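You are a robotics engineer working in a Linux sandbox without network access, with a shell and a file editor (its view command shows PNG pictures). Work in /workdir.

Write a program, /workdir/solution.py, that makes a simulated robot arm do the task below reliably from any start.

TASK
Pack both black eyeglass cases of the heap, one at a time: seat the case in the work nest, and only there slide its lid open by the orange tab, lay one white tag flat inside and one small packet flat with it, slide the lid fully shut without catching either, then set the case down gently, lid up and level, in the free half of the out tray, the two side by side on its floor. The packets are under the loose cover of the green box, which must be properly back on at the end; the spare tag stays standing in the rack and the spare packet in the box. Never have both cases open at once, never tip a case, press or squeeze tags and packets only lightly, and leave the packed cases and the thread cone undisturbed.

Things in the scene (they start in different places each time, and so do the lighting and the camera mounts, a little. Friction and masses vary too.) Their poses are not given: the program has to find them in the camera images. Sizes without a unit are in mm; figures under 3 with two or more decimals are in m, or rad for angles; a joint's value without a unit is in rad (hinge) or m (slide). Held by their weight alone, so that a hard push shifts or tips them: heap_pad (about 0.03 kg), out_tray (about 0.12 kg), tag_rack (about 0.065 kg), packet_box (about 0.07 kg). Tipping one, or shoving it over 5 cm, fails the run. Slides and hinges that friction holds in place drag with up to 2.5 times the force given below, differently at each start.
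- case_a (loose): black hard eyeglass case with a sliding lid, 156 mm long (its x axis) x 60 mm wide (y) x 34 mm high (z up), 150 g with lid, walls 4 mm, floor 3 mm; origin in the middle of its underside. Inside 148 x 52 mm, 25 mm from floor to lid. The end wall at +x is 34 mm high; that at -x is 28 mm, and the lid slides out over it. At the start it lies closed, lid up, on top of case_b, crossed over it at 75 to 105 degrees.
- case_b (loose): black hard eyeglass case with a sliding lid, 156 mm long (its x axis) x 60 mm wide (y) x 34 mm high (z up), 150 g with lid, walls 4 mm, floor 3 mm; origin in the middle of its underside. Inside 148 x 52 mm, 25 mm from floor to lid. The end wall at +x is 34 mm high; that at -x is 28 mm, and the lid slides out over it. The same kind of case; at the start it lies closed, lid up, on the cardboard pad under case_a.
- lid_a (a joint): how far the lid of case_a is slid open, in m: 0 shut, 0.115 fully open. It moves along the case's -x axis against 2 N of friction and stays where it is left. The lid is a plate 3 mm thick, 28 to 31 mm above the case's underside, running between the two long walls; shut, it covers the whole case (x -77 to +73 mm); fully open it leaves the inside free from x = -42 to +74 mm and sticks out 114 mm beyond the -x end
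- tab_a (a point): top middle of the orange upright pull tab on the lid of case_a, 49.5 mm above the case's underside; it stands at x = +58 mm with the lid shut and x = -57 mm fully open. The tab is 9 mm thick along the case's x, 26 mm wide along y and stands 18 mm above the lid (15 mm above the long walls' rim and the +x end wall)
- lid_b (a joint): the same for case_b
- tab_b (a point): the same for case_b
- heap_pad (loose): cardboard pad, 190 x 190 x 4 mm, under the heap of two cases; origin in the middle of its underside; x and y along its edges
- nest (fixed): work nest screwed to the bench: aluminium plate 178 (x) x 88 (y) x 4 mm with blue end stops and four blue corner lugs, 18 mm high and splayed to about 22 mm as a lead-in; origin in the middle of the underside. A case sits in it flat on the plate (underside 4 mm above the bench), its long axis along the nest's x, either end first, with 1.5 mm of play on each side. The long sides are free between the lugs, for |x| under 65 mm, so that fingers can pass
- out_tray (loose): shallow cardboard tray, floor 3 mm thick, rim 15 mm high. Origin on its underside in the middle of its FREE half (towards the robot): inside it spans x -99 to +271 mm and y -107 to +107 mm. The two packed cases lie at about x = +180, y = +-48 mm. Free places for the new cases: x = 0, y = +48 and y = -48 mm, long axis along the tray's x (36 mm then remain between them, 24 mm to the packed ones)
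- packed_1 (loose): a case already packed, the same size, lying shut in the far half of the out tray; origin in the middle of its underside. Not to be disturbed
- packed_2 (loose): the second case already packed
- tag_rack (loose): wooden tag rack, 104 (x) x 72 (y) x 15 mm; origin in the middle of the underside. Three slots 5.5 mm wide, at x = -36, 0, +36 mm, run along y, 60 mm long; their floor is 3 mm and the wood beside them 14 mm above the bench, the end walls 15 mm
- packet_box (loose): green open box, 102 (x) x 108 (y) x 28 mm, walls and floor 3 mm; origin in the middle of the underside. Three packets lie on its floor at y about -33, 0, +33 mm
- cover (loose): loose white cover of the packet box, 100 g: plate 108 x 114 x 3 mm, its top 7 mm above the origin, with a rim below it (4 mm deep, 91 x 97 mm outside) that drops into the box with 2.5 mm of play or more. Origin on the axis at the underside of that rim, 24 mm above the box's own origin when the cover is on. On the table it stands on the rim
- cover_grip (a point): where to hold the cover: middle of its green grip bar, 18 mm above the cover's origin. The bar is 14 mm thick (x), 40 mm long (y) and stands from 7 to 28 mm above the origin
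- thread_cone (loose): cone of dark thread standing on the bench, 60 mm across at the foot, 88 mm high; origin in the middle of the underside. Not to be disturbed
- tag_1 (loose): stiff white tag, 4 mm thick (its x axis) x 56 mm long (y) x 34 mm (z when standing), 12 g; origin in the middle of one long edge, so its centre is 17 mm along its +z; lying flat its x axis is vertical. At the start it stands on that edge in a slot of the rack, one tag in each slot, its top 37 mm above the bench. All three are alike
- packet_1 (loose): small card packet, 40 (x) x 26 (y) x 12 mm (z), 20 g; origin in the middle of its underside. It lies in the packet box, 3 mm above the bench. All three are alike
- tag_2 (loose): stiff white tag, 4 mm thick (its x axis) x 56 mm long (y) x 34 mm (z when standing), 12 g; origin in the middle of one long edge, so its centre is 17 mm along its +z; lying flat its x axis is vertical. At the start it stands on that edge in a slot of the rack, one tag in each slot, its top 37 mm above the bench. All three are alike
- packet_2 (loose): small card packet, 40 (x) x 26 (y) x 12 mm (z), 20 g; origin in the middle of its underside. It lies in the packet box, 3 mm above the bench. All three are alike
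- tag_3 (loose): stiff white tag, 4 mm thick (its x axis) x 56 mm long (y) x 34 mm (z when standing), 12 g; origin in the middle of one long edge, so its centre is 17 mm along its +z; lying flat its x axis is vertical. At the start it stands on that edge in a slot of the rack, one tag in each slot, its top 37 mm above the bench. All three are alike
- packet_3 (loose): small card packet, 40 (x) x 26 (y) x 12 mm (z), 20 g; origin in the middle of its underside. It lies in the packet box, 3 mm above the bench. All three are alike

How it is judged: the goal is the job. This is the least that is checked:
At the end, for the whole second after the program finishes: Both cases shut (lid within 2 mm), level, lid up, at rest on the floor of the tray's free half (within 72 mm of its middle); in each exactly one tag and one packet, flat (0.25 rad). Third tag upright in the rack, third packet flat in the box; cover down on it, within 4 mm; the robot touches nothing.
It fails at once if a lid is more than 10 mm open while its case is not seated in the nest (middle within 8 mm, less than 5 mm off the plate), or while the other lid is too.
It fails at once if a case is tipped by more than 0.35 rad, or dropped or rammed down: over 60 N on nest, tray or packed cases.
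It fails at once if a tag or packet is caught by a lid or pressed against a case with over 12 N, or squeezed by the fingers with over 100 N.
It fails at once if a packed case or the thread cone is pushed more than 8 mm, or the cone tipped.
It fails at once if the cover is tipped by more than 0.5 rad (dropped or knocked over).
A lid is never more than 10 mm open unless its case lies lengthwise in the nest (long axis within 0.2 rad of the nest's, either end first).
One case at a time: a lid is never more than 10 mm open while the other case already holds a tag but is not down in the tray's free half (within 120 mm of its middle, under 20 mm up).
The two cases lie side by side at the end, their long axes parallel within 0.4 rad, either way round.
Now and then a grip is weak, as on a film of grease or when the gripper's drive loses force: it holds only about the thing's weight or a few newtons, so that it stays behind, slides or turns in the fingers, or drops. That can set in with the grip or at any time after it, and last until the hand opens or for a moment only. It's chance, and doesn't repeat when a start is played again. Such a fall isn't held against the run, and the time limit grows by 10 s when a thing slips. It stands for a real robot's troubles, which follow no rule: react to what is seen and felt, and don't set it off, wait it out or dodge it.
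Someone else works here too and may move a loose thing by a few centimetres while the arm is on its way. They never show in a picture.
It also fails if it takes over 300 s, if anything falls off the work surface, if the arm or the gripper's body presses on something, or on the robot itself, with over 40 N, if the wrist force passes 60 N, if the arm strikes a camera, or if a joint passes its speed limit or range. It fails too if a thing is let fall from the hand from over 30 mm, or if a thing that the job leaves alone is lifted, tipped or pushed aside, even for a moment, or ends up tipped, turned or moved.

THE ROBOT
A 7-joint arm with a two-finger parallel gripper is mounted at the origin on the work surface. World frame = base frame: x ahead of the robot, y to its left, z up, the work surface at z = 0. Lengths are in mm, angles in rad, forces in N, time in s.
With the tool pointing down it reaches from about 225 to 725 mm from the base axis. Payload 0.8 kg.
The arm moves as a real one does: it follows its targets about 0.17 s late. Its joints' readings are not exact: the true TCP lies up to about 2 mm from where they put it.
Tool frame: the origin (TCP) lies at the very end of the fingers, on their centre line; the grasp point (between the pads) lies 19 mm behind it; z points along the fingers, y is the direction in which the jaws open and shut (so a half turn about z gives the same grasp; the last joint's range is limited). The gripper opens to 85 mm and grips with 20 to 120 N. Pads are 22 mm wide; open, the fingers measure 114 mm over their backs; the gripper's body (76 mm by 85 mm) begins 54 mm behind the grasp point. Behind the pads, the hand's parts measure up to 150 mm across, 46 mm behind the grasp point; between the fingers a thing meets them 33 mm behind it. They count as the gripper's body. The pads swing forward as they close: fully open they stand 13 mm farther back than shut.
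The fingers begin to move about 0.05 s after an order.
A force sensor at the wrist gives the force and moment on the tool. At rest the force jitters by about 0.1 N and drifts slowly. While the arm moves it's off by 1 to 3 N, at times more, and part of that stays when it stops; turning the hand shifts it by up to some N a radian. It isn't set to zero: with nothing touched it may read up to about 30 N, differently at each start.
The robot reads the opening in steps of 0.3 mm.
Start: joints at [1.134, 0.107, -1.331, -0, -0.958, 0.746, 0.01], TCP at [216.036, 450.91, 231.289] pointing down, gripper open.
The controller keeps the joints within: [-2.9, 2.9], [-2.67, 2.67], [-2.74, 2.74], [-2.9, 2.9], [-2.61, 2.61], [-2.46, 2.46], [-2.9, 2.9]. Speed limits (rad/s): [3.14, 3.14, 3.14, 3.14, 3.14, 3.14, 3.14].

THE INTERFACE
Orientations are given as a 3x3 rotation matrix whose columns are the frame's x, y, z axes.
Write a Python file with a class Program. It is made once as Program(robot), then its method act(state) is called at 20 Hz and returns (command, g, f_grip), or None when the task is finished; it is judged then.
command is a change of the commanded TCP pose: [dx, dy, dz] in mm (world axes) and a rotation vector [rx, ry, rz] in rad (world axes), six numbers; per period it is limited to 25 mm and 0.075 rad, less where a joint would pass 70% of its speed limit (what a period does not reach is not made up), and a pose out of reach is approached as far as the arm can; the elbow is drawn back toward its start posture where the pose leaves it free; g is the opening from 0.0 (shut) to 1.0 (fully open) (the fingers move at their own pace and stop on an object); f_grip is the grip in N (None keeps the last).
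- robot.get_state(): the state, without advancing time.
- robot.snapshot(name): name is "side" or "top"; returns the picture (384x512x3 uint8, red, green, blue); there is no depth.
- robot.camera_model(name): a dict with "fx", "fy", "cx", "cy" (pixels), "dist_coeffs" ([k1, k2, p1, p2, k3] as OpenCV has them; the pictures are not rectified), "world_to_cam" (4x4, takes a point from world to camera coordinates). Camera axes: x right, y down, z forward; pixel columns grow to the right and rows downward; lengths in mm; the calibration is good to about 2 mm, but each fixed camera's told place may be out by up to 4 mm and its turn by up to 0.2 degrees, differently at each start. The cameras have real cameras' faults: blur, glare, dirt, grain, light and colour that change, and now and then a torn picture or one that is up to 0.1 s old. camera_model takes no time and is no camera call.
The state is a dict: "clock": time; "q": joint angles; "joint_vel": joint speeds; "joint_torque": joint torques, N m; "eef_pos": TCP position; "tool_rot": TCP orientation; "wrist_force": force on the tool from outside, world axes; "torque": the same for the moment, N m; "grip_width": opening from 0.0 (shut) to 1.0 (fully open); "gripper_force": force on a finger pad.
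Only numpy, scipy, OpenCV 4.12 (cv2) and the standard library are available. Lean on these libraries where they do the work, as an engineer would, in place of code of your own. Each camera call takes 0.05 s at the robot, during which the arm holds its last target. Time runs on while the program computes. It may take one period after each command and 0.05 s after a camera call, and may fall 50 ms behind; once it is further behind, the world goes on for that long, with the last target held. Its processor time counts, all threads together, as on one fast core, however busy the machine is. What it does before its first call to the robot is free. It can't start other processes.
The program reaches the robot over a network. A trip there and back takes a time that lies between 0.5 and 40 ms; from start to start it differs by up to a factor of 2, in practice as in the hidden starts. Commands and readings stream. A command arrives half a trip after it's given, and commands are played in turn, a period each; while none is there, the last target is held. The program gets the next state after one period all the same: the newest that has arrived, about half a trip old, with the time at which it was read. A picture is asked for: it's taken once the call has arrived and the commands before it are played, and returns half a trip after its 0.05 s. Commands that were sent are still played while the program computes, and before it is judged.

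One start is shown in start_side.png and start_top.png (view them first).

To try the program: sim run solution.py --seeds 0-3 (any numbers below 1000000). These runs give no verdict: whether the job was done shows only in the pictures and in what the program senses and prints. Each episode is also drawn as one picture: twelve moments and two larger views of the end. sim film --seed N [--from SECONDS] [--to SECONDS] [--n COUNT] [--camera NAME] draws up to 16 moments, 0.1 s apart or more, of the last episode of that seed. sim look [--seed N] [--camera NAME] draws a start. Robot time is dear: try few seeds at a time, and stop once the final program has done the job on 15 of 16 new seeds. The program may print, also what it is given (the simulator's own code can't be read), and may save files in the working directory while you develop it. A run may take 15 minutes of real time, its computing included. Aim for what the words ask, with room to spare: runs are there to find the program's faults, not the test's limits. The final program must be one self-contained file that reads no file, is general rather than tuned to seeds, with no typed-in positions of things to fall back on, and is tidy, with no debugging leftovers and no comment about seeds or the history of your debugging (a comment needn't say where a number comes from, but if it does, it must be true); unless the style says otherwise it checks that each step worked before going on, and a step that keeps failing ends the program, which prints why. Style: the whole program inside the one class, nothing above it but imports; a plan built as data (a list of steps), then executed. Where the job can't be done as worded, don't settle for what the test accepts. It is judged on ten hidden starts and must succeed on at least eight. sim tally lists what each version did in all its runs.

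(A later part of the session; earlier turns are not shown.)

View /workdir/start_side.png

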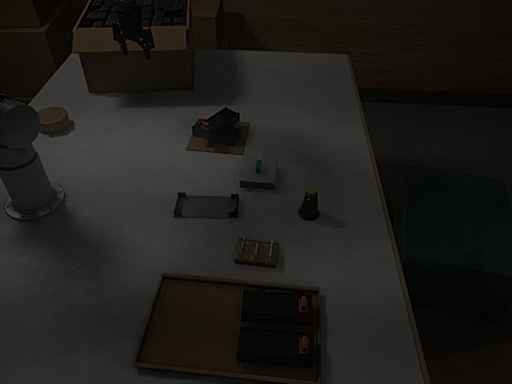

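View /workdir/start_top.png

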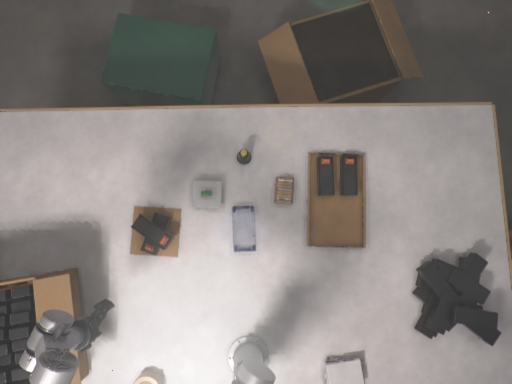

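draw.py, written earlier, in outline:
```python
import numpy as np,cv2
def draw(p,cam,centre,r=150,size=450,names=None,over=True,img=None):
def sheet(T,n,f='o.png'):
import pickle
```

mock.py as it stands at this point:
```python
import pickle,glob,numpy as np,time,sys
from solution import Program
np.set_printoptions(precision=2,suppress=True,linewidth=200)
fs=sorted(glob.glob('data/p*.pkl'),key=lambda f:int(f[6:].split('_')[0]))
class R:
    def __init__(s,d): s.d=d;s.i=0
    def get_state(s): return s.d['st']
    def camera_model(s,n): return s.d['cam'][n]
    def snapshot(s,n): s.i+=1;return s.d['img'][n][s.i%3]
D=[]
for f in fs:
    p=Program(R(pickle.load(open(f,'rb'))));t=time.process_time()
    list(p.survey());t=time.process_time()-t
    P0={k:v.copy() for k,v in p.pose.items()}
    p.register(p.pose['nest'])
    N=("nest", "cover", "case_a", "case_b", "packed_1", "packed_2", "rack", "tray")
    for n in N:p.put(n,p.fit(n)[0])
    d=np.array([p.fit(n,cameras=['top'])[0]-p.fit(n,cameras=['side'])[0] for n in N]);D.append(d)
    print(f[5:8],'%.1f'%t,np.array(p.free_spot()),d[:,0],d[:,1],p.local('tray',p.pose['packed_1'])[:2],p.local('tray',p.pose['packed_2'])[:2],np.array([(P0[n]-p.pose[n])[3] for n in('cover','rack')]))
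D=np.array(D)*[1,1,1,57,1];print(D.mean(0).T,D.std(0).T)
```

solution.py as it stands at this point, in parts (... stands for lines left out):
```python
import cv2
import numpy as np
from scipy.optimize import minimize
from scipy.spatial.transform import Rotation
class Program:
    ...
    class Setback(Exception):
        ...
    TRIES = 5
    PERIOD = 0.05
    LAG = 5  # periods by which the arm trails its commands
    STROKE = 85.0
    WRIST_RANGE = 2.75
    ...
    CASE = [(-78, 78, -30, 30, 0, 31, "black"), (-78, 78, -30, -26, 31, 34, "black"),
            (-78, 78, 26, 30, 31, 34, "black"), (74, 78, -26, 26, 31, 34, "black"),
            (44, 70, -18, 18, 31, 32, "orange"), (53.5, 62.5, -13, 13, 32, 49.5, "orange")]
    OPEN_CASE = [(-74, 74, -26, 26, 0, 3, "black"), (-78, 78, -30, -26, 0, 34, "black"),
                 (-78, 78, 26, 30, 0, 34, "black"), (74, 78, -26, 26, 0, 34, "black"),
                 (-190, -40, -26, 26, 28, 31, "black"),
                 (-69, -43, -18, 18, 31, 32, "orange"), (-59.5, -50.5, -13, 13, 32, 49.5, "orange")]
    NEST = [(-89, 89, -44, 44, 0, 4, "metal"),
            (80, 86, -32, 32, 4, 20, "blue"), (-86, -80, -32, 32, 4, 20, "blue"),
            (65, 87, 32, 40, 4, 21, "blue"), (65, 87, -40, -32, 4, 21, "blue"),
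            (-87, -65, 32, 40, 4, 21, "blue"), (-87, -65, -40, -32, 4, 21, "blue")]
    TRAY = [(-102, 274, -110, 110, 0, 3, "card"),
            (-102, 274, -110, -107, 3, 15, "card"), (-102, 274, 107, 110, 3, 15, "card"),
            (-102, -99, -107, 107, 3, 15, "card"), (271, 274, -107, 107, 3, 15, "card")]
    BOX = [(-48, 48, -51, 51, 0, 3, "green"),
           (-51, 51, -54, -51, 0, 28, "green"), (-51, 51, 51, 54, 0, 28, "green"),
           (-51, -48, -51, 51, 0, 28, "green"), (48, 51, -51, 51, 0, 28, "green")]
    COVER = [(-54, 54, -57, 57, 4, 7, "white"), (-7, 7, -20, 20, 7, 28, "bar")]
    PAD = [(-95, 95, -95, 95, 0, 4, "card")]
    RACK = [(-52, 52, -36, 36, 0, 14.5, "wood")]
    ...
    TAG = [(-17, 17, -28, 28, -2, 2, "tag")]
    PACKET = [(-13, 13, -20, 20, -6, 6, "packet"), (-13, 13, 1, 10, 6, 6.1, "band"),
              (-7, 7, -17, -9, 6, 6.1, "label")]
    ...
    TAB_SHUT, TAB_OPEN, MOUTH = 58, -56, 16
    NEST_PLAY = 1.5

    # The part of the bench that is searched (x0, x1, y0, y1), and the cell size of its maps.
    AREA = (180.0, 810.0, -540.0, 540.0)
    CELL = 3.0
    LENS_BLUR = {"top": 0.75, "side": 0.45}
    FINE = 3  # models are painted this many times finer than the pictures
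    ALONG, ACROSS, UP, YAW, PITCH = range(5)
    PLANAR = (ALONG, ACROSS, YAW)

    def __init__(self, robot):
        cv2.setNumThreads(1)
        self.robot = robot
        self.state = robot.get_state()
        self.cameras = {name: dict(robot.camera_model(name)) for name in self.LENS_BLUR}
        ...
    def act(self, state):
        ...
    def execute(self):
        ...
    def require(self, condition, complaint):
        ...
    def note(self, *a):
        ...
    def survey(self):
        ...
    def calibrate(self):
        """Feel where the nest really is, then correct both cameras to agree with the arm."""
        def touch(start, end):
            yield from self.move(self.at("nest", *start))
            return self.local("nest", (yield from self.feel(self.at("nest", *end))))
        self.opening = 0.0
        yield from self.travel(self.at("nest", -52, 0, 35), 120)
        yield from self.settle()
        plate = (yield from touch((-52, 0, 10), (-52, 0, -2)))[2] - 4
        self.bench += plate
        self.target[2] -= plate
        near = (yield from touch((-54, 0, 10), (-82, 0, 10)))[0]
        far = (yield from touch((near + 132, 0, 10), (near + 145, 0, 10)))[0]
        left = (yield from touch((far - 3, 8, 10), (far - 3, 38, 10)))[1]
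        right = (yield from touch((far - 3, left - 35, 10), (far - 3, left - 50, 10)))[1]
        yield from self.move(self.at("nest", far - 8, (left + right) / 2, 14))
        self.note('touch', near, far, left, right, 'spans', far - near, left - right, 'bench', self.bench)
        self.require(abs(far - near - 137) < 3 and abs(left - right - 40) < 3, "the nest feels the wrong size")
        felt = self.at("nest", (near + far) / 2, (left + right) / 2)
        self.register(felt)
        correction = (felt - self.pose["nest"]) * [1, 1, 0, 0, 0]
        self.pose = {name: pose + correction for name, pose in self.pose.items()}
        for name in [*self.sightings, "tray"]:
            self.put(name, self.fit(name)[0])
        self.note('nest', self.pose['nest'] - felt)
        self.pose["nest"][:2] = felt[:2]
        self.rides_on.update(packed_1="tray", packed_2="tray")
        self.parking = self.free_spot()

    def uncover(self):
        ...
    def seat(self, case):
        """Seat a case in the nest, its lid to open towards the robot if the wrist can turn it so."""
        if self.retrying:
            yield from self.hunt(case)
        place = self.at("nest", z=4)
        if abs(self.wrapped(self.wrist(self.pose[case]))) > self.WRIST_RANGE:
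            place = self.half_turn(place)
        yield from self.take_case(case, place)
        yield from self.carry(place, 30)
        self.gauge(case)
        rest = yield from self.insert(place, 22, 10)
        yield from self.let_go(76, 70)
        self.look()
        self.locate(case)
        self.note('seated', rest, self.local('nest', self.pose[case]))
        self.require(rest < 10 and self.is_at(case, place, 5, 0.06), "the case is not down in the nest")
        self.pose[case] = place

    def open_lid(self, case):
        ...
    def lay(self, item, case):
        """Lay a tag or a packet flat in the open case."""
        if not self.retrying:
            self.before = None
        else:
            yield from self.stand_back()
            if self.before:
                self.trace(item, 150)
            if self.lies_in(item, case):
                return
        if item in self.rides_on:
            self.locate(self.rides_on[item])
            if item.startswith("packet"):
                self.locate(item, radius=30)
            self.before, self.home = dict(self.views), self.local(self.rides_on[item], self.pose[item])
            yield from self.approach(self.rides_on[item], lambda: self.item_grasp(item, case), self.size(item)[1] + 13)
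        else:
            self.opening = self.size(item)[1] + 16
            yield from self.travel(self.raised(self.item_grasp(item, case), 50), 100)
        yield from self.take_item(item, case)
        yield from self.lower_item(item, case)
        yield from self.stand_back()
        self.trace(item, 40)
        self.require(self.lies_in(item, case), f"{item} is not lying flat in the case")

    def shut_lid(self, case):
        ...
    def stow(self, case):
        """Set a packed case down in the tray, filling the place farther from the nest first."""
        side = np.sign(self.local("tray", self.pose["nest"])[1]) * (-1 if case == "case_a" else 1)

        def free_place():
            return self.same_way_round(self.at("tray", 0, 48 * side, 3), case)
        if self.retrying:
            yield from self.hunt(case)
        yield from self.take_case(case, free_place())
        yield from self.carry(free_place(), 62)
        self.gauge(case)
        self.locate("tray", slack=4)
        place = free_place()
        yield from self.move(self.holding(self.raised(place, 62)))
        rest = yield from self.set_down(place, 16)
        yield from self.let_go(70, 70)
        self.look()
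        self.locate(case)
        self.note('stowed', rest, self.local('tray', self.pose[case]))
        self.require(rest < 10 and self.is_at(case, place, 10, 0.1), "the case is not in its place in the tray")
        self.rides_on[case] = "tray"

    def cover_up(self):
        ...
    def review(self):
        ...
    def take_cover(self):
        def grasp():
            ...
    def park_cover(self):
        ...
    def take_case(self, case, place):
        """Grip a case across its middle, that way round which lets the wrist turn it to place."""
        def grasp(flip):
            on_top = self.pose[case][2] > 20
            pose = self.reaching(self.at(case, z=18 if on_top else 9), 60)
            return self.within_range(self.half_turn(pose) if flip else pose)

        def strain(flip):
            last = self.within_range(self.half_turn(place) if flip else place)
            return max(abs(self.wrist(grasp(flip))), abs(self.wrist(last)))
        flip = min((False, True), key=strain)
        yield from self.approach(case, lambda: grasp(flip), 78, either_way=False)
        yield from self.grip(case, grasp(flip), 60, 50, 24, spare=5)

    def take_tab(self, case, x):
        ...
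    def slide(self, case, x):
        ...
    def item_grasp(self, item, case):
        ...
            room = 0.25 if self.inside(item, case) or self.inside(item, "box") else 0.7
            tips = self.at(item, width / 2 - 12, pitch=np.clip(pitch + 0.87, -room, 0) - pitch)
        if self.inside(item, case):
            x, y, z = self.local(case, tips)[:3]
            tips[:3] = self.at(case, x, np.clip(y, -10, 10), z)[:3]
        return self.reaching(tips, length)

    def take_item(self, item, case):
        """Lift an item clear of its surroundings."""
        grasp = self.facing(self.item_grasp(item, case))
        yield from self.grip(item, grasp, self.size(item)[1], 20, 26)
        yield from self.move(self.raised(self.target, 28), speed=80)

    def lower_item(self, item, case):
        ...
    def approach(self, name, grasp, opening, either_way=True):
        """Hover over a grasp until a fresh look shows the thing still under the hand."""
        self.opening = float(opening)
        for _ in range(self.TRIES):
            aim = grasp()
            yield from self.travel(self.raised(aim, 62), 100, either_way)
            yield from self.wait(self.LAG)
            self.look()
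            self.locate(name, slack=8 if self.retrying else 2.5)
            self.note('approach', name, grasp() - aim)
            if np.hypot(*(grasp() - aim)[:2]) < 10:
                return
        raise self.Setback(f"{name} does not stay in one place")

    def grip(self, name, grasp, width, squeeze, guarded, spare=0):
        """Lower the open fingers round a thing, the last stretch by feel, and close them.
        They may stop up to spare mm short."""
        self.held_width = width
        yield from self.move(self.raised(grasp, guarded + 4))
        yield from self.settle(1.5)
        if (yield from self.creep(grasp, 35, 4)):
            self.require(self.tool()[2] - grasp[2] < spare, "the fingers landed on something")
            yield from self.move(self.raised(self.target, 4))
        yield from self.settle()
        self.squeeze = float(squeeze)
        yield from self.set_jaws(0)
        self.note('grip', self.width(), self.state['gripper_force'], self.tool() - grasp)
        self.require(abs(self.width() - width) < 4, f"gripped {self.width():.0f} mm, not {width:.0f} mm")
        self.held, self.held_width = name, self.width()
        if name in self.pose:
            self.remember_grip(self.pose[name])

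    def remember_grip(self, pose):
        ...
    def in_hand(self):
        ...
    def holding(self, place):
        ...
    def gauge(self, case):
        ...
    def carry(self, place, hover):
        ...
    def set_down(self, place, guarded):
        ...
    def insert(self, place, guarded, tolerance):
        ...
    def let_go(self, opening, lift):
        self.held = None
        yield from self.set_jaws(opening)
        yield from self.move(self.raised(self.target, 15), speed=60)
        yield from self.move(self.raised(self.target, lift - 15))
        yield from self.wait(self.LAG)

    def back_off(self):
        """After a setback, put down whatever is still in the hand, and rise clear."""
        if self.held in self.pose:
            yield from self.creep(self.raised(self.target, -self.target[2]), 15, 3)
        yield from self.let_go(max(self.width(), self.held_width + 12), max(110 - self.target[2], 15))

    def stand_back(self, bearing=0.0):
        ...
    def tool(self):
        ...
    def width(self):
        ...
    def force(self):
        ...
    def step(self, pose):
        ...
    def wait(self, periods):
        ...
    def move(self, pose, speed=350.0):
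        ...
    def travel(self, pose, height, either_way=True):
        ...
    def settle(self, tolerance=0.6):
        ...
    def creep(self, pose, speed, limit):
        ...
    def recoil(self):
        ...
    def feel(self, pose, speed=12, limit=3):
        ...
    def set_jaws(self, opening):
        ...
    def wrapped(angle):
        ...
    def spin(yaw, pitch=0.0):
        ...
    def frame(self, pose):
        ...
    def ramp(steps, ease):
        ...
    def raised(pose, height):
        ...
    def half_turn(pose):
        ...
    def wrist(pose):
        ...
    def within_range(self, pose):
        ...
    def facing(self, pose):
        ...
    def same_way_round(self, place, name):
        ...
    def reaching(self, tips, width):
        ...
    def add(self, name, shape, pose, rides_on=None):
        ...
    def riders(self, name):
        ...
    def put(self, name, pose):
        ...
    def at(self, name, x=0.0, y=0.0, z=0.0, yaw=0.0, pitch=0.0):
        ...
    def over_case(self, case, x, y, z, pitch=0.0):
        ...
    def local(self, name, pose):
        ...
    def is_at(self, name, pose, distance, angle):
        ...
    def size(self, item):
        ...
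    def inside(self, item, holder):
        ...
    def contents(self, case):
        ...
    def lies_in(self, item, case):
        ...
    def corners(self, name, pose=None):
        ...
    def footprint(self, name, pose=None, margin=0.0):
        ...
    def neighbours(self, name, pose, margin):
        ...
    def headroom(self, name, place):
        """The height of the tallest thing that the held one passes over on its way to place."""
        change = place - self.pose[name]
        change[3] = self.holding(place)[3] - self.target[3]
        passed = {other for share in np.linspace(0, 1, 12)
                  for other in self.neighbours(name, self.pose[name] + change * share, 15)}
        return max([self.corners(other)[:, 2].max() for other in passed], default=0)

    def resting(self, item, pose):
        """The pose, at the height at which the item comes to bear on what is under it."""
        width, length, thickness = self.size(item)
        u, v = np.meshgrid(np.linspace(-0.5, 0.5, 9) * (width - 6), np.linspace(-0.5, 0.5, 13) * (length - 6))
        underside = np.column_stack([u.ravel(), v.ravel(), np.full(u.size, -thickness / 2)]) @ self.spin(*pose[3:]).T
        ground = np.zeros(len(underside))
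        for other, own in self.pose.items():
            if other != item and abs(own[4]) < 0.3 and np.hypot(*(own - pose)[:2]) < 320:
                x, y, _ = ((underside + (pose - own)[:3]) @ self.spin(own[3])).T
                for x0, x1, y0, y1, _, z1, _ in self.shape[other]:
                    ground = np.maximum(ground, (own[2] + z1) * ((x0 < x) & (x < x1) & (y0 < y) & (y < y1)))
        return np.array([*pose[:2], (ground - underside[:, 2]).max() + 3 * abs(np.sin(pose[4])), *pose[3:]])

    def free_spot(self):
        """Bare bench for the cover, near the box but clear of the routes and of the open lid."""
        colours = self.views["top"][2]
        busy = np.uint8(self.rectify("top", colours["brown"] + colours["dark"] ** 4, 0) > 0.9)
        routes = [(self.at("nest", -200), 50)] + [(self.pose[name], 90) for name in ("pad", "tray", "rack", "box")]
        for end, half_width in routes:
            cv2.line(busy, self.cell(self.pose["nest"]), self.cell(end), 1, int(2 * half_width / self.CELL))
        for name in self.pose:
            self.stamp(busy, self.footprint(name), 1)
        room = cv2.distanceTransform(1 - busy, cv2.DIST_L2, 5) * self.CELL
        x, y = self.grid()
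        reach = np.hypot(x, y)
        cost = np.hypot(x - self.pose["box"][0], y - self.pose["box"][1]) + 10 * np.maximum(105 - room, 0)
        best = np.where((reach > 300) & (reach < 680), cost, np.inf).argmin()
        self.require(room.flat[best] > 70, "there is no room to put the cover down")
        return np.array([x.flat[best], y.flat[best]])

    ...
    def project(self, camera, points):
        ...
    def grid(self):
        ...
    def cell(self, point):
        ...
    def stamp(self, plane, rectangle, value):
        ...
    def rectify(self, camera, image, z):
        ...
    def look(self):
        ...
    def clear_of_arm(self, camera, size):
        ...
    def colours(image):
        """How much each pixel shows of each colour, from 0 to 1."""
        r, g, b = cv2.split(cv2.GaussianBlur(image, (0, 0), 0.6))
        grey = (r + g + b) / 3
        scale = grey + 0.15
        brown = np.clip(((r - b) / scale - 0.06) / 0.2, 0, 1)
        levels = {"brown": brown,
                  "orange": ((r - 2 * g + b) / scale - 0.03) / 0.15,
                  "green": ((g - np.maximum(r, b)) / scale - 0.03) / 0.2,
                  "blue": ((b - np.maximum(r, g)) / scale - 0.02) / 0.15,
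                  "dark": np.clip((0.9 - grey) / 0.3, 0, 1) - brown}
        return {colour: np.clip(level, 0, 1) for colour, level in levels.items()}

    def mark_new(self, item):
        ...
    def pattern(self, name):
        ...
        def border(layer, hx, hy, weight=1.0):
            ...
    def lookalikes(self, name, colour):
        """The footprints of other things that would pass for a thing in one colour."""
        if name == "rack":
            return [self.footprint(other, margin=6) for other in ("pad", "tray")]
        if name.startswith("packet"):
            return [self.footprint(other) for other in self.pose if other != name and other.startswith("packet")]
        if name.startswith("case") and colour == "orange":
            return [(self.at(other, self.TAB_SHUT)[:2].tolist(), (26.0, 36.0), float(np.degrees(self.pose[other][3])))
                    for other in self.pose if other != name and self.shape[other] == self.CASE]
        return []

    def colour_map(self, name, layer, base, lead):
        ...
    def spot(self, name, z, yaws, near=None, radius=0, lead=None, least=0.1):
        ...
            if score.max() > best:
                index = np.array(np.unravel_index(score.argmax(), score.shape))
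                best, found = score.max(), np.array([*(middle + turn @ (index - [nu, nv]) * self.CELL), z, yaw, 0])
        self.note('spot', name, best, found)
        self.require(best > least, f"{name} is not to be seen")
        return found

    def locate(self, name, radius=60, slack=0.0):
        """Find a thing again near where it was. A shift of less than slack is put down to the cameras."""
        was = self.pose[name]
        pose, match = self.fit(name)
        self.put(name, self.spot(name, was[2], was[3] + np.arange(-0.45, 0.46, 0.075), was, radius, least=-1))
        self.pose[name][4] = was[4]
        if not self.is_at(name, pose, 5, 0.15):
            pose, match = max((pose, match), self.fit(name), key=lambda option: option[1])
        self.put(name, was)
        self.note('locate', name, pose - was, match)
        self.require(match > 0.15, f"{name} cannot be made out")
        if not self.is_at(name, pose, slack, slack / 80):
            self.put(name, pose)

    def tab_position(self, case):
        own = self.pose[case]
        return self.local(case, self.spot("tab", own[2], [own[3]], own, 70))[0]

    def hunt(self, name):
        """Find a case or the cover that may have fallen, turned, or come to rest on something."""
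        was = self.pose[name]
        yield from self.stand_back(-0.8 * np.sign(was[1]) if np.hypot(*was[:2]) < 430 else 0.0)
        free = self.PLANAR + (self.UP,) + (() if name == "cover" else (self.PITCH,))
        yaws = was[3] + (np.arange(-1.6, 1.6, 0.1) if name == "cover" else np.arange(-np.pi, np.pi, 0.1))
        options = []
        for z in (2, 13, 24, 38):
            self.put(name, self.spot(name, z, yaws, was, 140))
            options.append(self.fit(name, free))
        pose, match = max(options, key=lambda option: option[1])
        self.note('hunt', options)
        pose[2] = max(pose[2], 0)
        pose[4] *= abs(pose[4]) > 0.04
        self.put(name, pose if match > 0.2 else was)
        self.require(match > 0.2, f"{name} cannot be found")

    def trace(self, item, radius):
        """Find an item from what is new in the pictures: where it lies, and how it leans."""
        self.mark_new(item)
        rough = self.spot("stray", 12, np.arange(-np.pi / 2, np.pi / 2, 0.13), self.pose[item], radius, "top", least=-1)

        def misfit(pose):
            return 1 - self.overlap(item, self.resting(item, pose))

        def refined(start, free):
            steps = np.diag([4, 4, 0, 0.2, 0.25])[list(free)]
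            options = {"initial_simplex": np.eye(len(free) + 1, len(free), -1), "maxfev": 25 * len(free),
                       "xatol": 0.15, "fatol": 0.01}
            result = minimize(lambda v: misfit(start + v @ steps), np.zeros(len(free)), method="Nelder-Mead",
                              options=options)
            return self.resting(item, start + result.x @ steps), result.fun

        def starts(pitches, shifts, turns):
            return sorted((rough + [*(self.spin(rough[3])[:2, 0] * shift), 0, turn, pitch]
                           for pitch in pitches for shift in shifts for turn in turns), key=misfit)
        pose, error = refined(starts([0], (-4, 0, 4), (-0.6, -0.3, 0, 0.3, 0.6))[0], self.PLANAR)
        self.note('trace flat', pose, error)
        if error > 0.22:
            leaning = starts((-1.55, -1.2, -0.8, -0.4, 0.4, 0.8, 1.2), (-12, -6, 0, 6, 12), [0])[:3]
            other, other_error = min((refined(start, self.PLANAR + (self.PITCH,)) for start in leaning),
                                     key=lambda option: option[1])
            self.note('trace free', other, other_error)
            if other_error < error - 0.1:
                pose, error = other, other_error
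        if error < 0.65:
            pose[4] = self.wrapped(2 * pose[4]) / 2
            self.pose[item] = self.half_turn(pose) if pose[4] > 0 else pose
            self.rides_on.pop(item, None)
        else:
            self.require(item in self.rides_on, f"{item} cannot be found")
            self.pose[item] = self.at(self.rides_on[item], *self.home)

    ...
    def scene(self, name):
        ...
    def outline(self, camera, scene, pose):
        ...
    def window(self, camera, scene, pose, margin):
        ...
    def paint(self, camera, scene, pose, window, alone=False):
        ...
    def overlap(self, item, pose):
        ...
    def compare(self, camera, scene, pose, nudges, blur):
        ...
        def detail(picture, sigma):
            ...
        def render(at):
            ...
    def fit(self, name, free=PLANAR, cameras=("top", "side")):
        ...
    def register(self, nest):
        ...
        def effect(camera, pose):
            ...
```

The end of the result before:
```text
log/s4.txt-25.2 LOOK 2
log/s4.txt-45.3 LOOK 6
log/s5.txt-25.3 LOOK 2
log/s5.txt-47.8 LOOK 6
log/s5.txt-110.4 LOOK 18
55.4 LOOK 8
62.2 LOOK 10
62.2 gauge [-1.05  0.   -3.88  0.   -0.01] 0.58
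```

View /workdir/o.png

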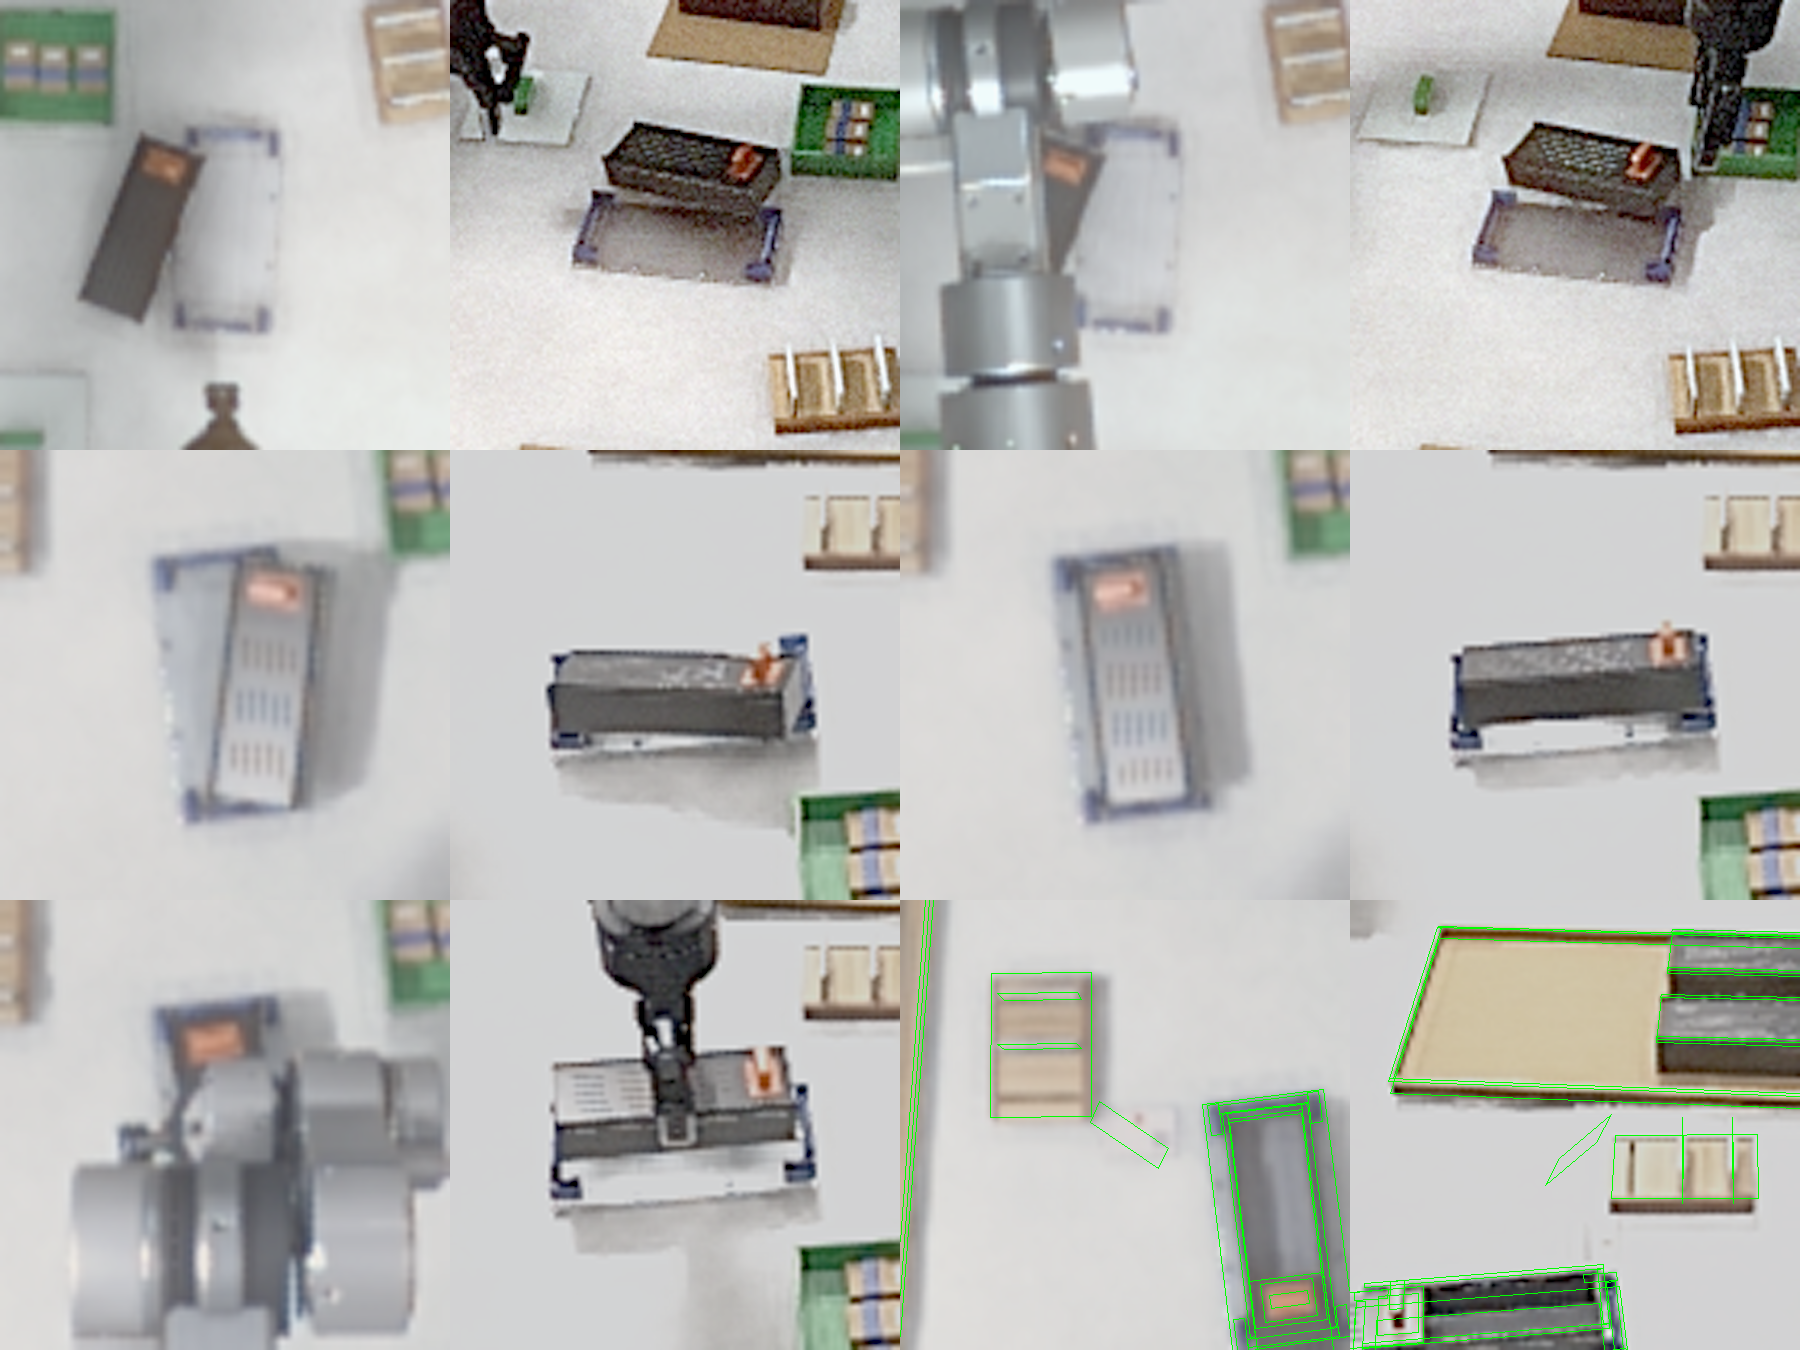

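```bash
cd /workdir; cat > d.py <<'E'
from draw import *
T=[]
for s,i in(('4',6),('5',6)):
    p=load(s,i);p.note=print;was=p.pose['case_a'];print(was)
    for lead in(None,'top'):
        for z in(2,13): p.spot('case_a',z,np.arange(-3.14,3.14,.1),was,140,lead)
    for c in('top','side'):
        v=p.views[c]
        p.views[c]=(cv2.merge([v[2]['orange'],v[2]['dark'],v[2]['brown']]),*v[1:]);T.append(draw(p,c,p.pose['nest'],200,over=False))
sheet(T,4)
E
python3 d.py
```

View /workdir/o.png

```text
[493.75  41.21  73.5   -0.21  -0.01]
spot case_a 1.2785408 [597.76  71.65   2.    -2.94   0.  ]
spot case_a 1.2986068 [574.   110.96  13.    -2.14   0.  ]
spot case_a 1.3270963 [489.62  92.66   2.    -0.54   0.  ]
spot case_a 1.3288026 [574.91 106.81  13.    -2.14   0.  ]
[501.75 -16.34  72.94   0.06  -0.01]
spot case_a 1.1670034 [503.9  -47.58   2.     0.36   0.  ]
spot case_a 1.3033955 [501.54 -50.54  13.     0.26   0.  ]
spot case_a 1.312959 [506.01 -53.2    2.     0.36   0.  ]
spot case_a 1.3913074 [504.26 -57.06  13.     0.36   0.  ]
```

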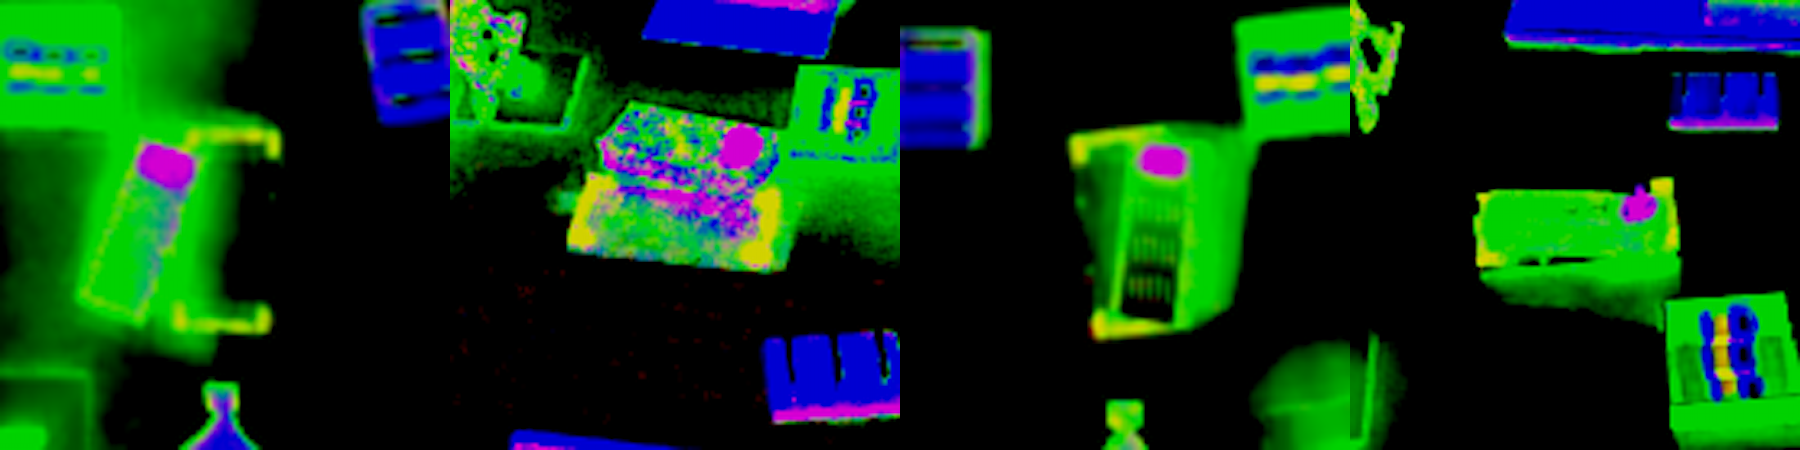

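```bash
cd /workdir; python3 - <<'E'
s=open('solution.py').read()
def rep(a,b):
    global s
    assert s.count(a)==1,(s.count(a),a)
    s=s.replace(a,b)
a=s.index('    def hunt(');b=s.index('    def trace(')
s=s[:a]+'''    def find_case(self, case, z, was):
        """Find a case by its tab, in the view from above, and try its body in each direction from there."""
        self.pose[case] = was
        tab = self.spot(f"tab_{case}", z, was[3] + np.array([-0.5, 0, 0.5]), self.at(case, self.TAB_SHUT), 150, "top")
        options = []
        for yaw in was[3] + np.arange(-1.5, 1.51, 0.1):
            pose = np.array([*(tab[:3] - self.spin(yaw)[:, 0] * self.TAB_SHUT), yaw, 0])
            self.pose[case] = pose
            explained, area = self.compare("top", self.scene(case), pose, np.eye(5)[:1], 1.0)[2]
            options.append((explained / max(area, 1), pose))
        fits = []
        for _, self.pose[case] in sorted(options, key=lambda option: -option[0])[:3]:
            fits.append(self.fit(case, cameras=["top"]))
        self.note('find', fits)
        return max(fits, key=lambda option: option[1])[0]

    def lifted_to(self, pose, z):
        """The pose at height z that looks the same from above."""
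        ray = pose[:3] - np.linalg.inv(self.cameras["top"]["world_to_cam"])[:3, 3]
        return pose + [*(ray * (z - pose[2]) / ray[2]), 0, 0]

'''+s[b:]
rep('''    def back_off(self):''','''    def hunt(self, name):
        """Find a case or the cover that may have fallen. If it does not lie level, feel how it lies."""
        was = self.pose[name]
        yield from self.stand_back(-0.8 * np.sign(was[1]) if np.hypot(*was[:2]) < 430 else 0.0)
        if name == "cover":
            levels, probes, top = (0, 24), [0], 28
            rough = self.spot(name, 12, was[3] + np.arange(-1.5, 1.51, 0.1), was, 150, "top")
        else:
            levels, probes, top = (0, 4, 22, 38), [-35, 25], 31
            rough = self.find_case(name, 12, was)
        options = []
        for z in levels:
            self.put(name, self.lifted_to(rough, z))
            options.append(self.fit(name))
        pose, match = max(options, key=lambda option: option[1])
        self.note('hunt', options)
        self.put(name, pose if match > self.GOOD_MATCH else rough)
        if match > self.GOOD_MATCH:
            return
        self.opening = 0.0
        heights = []
        for x in probes:
            start = heights[-1] + 22 if heights else 80
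            above = self.at(name, x, 0, start - rough[2])
            yield from self.travel(above, start + 5 if heights else 100)
            heights.append((yield from self.feel(self.raised(above, top - 5 - start), 15, 2.5))[2])
        yield from self.move(self.raised(self.target, 25))
        slope = (heights[-1] - heights[0]) / max(probes[-1] - probes[0], 1)
        self.put(name, self.lifted_to(rough, max(heights[0] - slope * probes[0] - top, 0)))
        self.pose[name][4] = -np.arctan(slope)
        self.put(name, self.fit(name, cameras=["top"])[0])
        self.note('felt', heights, self.pose[name])

    def back_off(self):''')
rep('''        if name.startswith("case") and colour == "orange":
            return [(self.at(other, self.TAB_SHUT)[:2].tolist(), (26.0, 36.0), float(np.degrees(self.pose[other][3])))
                    for other in self.pose if other != name and self.shape[other] == self.CASE]''','''        if colour == "orange":
            return [(self.at(other, self.TAB_SHUT)[:2].tolist(), (26.0, 36.0), float(np.degrees(self.pose[other][3])))
                    for other in self.pose if not name.endswith(other) and self.shape[other] == self.CASE]''')
rep('self.spot("tab", own[2]','self.spot(f"tab_{case}", own[2]')
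rep('''        levels = {"brown": brown,
                  "orange": ((r - 2 * g + b) / scale - 0.03) / 0.15,
                  "green": ((g - np.maximum(r, b)) / scale - 0.03) / 0.2,
                  "blue": ((b - np.maximum(r, g)) / scale - 0.02) / 0.15,
                  "dark": np.clip((0.9 - grey) / 0.3, 0, 1) - brown}''','''        green = np.clip(((g - np.maximum(r, b)) / scale - 0.03) / 0.2, 0, 1)
        levels = {"brown": brown,
                  "green": green,
                  "orange": np.minimum(r - 2 * g + b, 2 * (r - b) - 0.05) / scale / 0.15 - 0.2,
                  "blue": ((b - np.maximum(r, g)) / scale - 0.02) / 0.15,
                  "dark": np.clip((0.9 - grey) / 0.4, 0, 1) - brown - green}''')
rep('''        self.require(match > 0.15, f"{name} cannot be made out")
        if not self.is_at(name, pose, slack, slack / 80):
            self.put(name, pose)
''','''        if only_if_sure and match < self.GOOD_MATCH:
            return
        self.require(match > 0.15, f"{name} cannot be made out")
        if not self.is_at(name, pose, slack, slack / 80):
            self.put(name, pose)
''')
rep("radius=60, slack=0.0):","radius=60, slack=0.0, only_if_sure=False):")
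rep("self.locate(name, slack=8 if self.retrying else 2.5)","self.locate(name, slack=2.5, only_if_sure=self.retrying)")
rep("    ALONG, ACROSS","    GOOD_MATCH = 0.45\n    ALONG, ACROSS")
rep('''        def grasp(flip):
            on_top = self.pose[case][2] > 20
            pose = self.reaching(self.at(case, z=18 if on_top else 9), 60)
''','''        tips = 18 if self.pose[case][2] > 30 else 9  # on top of the heap, stay above the lower case's tab

        def grasp(flip):
            pose = self.reaching(self.at(case, z=tips), 60)
''')
rep("lambda: grasp(flip), 78, either_way","lambda: grasp(flip), 85 if self.retrying else 78, either_way")
rep("60, 50, 24, spare=5)","60, 50, 42 - tips, spare=23 - tips)")
rep('''            yield from self.hunt(case)
        place = self.at("nest", z=4)
''','''            yield from self.hunt(case)
        place = self.same_way_round(self.at("nest", z=4), case)
        if self.is_at(case, place, 3.5, 0.04) and self.pose[case][2] < 7:
            self.pose[case] = place
            return
        place = self.at("nest", z=4)
''')
# ground heights, finger room, moving an item clear
a=s.index('    def resting(');b=s.index('    def free_spot')
s=s[:a]+'''    def ground(self, item, points):
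        """The height of the highest level thing, other than an item, under each of some points."""
        heights = np.zeros(len(points))
        for other, own in self.pose.items():
            if other != item and abs(own[4]) < 0.3 and np.hypot(*(own[:2] - points[0, :2])) < 350:
                x, y, _ = ((points - own[:3]) @ self.spin(own[3])).T
                for x0, x1, y0, y1, _, z1, _ in self.shape[other]:
                    heights = np.maximum(heights, (own[2] + z1) * ((x0 < x) & (x < x1) & (y0 < y) & (y < y1)))
        return heights

    @staticmethod
    def lattice(xs, ys, z):
        return np.array([(x, y, z) for x in xs for y in ys])

    def resting(self, item, pose):
        """The pose, at the height at which the item comes to bear on what is under it."""
        width, length, thickness = self.size(item)
        underside = self.lattice(np.linspace(-0.5, 0.5, 9) * (width - 6), np.linspace(-0.5, 0.5, 13) * (length - 6),
                                 -thickness / 2) @ self.spin(*pose[3:]).T
        height = (self.ground(item, pose[:3] + underside) - underside[:, 2]).max() + 3 * abs(np.sin(pose[4]))
        return np.array([*pose[:2], height, *pose[3:]])

    def fingers_fit(self, item, tips, opening):
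        """Whether the open fingers can come down to tips without meeting another thing."""
        across = opening / 2 + np.arange(0, 16, 2.5)
        points = tips[:3] + self.lattice(np.arange(-12, 13, 3), [*across, *-across], 0) @ self.spin(tips[3]).T
        return self.ground(item, points).max() < tips[2] + 1.5

'''+s[b:]
rep('''    def free_spot(self):
        """Bare bench for the cover, near the box but clear of the routes and of the open lid."""
        colours = self.views["top"][2]
        busy = np.uint8(self.rectify("top", colours["brown"] + colours["dark"] ** 4, 0) > 0.9)
        routes = [(self.at("nest", -200), 50)] + [(self.pose[name], 90) for name in ("pad", "tray", "rack", "box")]
        for end, half_width in routes:
            cv2.line(busy, self.cell(self.pose["nest"]), self.cell(end), 1, int(2 * half_width / self.CELL))
        for name in self.pose:
            self.stamp(busy, self.footprint(name), 1)
''','''    def free_spot(self, item, near, radius, routes=()):
        """Bare bench for a thing, near a pose but off the routes from the nest to some other poses."""
        colours = self.views["top"][2]
        busy = np.uint8(self.rectify("top", colours["brown"] + colours["dark"] ** 4, 0) > 0.9)
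        for end, half_width in routes:
            cv2.line(busy, self.cell(self.pose["nest"]), self.cell(end), 1, int(2 * half_width / self.CELL))
        for name in self.pose:
            self.stamp(busy, self.footprint(name, margin=2), int(name != item or name == "cover"))
''')
rep('''        cost = np.hypot(x - self.pose["box"][0], y - self.pose["box"][1]) + 10 * np.maximum(105 - room, 0)
        best = np.where((reach > 300) & (reach < 680), cost, np.inf).argmin()
        self.require(room.flat[best] > 70, "there is no room to put the cover down")''','''        cost = np.hypot(x - near[0], y - near[1]) + 10 * np.maximum(radius - room, 0)
        best = np.where((reach > 300) & (reach < 680), cost, np.inf).argmin()
        self.require(room.flat[best] > 0.7 * radius, f"there is no room to put {item} down")''')
rep('''        for name in self.pose:
            self.stamp(busy, self.footprint(name, margin=2), int(name != item or name == "cover"))
''','''        for name in self.pose:
            self.stamp(busy, self.footprint(name), 1)
''')
rep('''        self.parking = self.free_spot()
''','''        routes = [(self.pose[name], 90) for name in ("pad", "tray", "rack", "box")]
        lid_track = [(self.at("nest", -200), 50)]
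        self.parking = self.free_spot("cover", self.pose["box"], 105, routes + lid_track)
''')
rep('''        else:
            self.opening = self.size(item)[1] + 16
''','''        else:
            yield from self.free_ends(item, case)
            self.opening = self.size(item)[1] + 14
''')
rep('''    def take_item(''','''    def free_ends(self, item, case):
        """If a fallen item lies with an end too near something, take it by its sides to clear bench."""
        width, length, thickness = self.size(item)
        tips = self.at(item, z=-0.27 * thickness, yaw=np.pi / 2, pitch=-self.pose[item][4])
        if (self.pose[item][4] < -0.5 or self.fingers_fit(item, self.at(item, z=-0.27 * thickness), length + 14)
                or not self.fingers_fit(item, tips, width + 10)):
            return
        spot = np.array([*self.free_spot(item, tips, length / 2 + 30), thickness / 2, self.pose[item][3], 0])
        grasp = self.reaching(tips, width)
        self.opening = width + 14
        yield from self.travel(self.raised(grasp, 50), 100)
        yield from self.grip(item, self.facing(grasp), width, 20, 30)
        yield from self.carry(spot, 8)
        yield from self.creep(self.holding(self.raised(spot, 0.5)), 10, 2)
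        yield from self.let_go(width + 14, 30)
        self.pose[item] = spot

    def take_item(''')
rep("self.grip(item, grasp, self.size(item)[1], 20, 26)","self.grip(item, grasp, self.size(item)[1], 20, 26, spare=0.3 * self.size(item)[2])")
rep("yield from self.move(self.raised(self.target, 4))\n        yield from self.settle()","yield from self.move(self.raised(self.target, min(spare / 2, 4)))\n        yield from self.settle()")
open('solution.py','w').write(s)
s=open('mock.py').read().replace("p.free_spot()","p.free_spot('cover',p.pose['box'],105)");open('mock.py','w').write(s)
E
cat > d.py <<'E'
from draw import *
import time
T=[]
for s,i in(('4',6),('5',6),('5',8),('2',4)):
    p=load(s,i);p.note=print;t=time.time()
    p.pose['case_a']=p.find_case('case_a',12,p.pose['case_a']);print(time.time()-t)
    T.append(draw(p,'top',p.pose['case_a'],150,names=['case_a']))
sheet(T,4)
E
python3 d.py; OMP_NUM_THREADS=1 python3 mock.py | cut -c1-140
```

View /workdir/o.png

```text
spot tab_case_a 0.8304138 [542.71  55.16  12.     0.29   0.  ]
find [(array([488.04,  74.64,  12.  ,  -0.34,   0.  ]), np.float64(0.7627740333043868)), (array([488.12,  74.73,  12.  ,  -0.34,   0.  ]), np.float64(0.76094021690753)), (array([544.56, 111.3 ,  12.  ,  -1.59,   0.  ]), np.float64(0.30784820061884954))]
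0.7875931262969971
spot tab_case_a 0.87938035 [558.87 -35.63  12.    -0.44   0.  ]
find [(array([501.06, -35.16,  12.  ,  -0.06,   0.  ]), np.float64(0.3863201107665515)), (array([501.58, -36.77,  12.  ,  -0.02,   0.  ]), np.float64(0.39144304919477846)), (array([501.97, -28.67,  12.  ,  -0.15,   0.  ]), np.float64(0.3671159366304767))]
0.7648427486419678
spot tab_case_a 0.8513999 [559.34  -3.75  12.     0.17   0.  ]
find [(array([502.14,  -9.11,  12.  ,   0.13,   0.  ]), np.float64(0.5527852216562508)), (array([501.88,  -8.53,  12.  ,   0.12,   0.  ]), np.float64(0.5567941442877664)), (array([502.05,  -9.19,  12.  ,   0.13,   0.  ]), np.float64(0.5493148536422487))]
0.7298147678375244
spot tab_case_a 0.63261425 [498.65 302.04  12.    -0.95   0.  ]
find [(array([493.02, 363.53,  12.  ,  -1.45,   0.  ]), np.float64(0.6812182848819617)), (array([493.05, 363.61,  12.  ,  -1.45,   0.  ]), np.float64(0.6804805209652879)), (array([489.59, 362.38,  12.  ,  -1.38,   0.  ]), np.float64(0.40161146058873687))]
0.6043214797973633
p0_ 1.4 [ 492. -132.] [-1.97 -0.45  0.66 -0.23  0.55  1.17  0.82 -0.21] [ 0.74  0.87 -0.94  0.08 -0.96  0.65 -0.9  -4.57] [179.79  45.05] [1
p1_ 1.6 [489. 165.] [-1.   -1.31  0.96 -0.52  0.    0.31  1.33 -0.15] [ 1.31 -1.68  0.22  1.78  0.39 -1.48 -1.18  1.42] [178.23  46.14] [177
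p2_ 1.5 [474. 156.] [-1.84  0.35  1.09 -0.11 -0.24  0.89  0.46 -1.57] [ 0.21  0.25  0.41 -0.25 -0.17  0.54 -1.88 -1.45] [180.1   47.18] [179
p3_ 1.4 [ 492. -162.] [-2.22  0.59  0.69 -1.04  0.15  1.83  0.15 -2.63] [-0.62  0.19 -0.07  0.37  2.61 -0.67  0.53  3.03] [181.32  51.06] [1
p4_ 1.3 [471. 156.] [-0.35 -0.55  0.63 -0.15 -0.51  0.31  0.28 -0.81] [ 1.93 -2.86  0.07  0.1  -0.67  0.53 -0.44  4.3 ] [180.7   47.86] [181
p5_ 1.3 [ 480. -162.] [-0.39 -0.46  0.65 -0.98  1.62  0.91 -0.42 -0.01] [-1.87  0.66  0.14  0.92  1.58 -2.17 -0.63  2.48] [179.35  51.33] [1
p6_ 1.3 [477. 144.] [-0.79  0.11 -0.57 -0.58  0.59  0.35  0.13  1.45] [ 1.81 -2.53  0.57 -0.33 -0.33  0.36 -0.68  2.64] [176.99  52.88] [176
p7_ 1.3 [ 474. -150.] [-1.1  -0.1   0.03  0.07 -0.41  0.38  0.59 -1.43] [ 0.75 -0.75  0.08  0.31  2.46 -1.45 -2.74  0.51] [184.69  47.64] [1
p8_ 1.6 [ 480. -150.] [-0.43 -1.13  0.17 -0.34  0.34  0.26  1.02 -0.16] [ 0.68 -3.62  2.32 -1.07  0.1   0.58 -0.5  -1.5 ] [179.48  47.64] [1
p9_ 1.6 [480. 147.] [-1.32 -0.56  1.79 -0.97  0.32  1.49  0.64  0.05] [ 1.9   0.05 -0.13  0.45 -1.48 -0.32 -1.39  0.6 ] [180.99  49.57] [182
p10 2.0 [483. 147.] [-1.   -0.59  0.39 -0.22  0.28 -0.14  0.46  0.1 ] [ 1.44 -1.1   0.08  0.64 -1.09  0.84 -1.55 -2.55] [181.17  43.88] [181
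p11 1.2 [468. 153.] [ 0.07 -0.    0.01 -0.66  0.01  0.04 -0.66 -0.58] [-0.18 -2.43  0.23  0.53  0.61  0.93 -0.79  2.06] [178.52  53.45] [177
p12 1.4 [ 474. -144.] [-0.53 -0.32  0.28 -0.26  0.51 -0.12  1.01 -0.51] [ 2.48 -1.74  0.02  0.32 -1.79 -1.93 -1.21 -0.21] [182.25  45.1 ] [1
p13 1.5 [ 495. -156.] [-0.74 -0.43  1.25 -0.66 -0.07  0.73  0.53  0.24] [ 0.14  1.94 -0.27 -0.03  1.31 -1.32 -0.76 -1.49] [177.24  53.59] [1
p14 1.6 [ 468. -156.] [-1.35  1.45  0.23 -0.57 -0.21  0.38  0.82 -1.91] [ 1.52 -1.31  0.76 -0.1   2.6  -0.47 -1.1  -1.16] [181.93  49.85] [1
p15 1.4 [483. 153.] [-1.02  0.16  0.88 -0.88  1.36  1.65 -0.48 -1.04] [ 1.7  -2.97  0.35 -0.98 -0.07 -0.09 -0.8   1.62] [177.4   48.85] [180
p16 2.2 [ 486. -174.] [-0.67 -0.57  0.63 -0.15  0.56  0.28  0.71 -0.78] [ 1.25 -1.11 -0.24  0.71 -0.24 -4.51 -0.65 -0.11] [178.47  45.94] [1
p17 1.9 [ 471. -144.] [-1.06 -1.03  1.1  -0.46  0.5   0.3   0.43 -1.53] [ 2.18  0.33 -0.89  0.2  -0.7   0.31 -2.42  4.77] [181.36  49.37] [1
[[-0.98 -0.27  0.6  -0.48  0.3   0.61  0.43 -0.64]
 [ 0.96 -0.99  0.15  0.2   0.23 -0.54 -1.06  0.58]
 [ 0.    0.    0.    0.    0.    0.    0.    0.  ]
 [-0.07  0.06 -0.04  0.02  0.31  0.25 -0.1   0.16]
 [ 0.    0.    0.    0.    0.    0.    0.    0.  ]] [[0.58 0.64 0.53 0.32 0.54 0.57 0.52 0.92]
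 [1.08 1.5  0.67 0.64 1.33 1.36 0.73 2.39]
 [0.   0.   0.   0.   0.   0.   0.   0.  ]
 [0.36 0.5  0.61 1.05 1.04 0.91 0.4  0.42]
 [0.   0.   0.   0.   0.   0.   0.   0.  ]]
```

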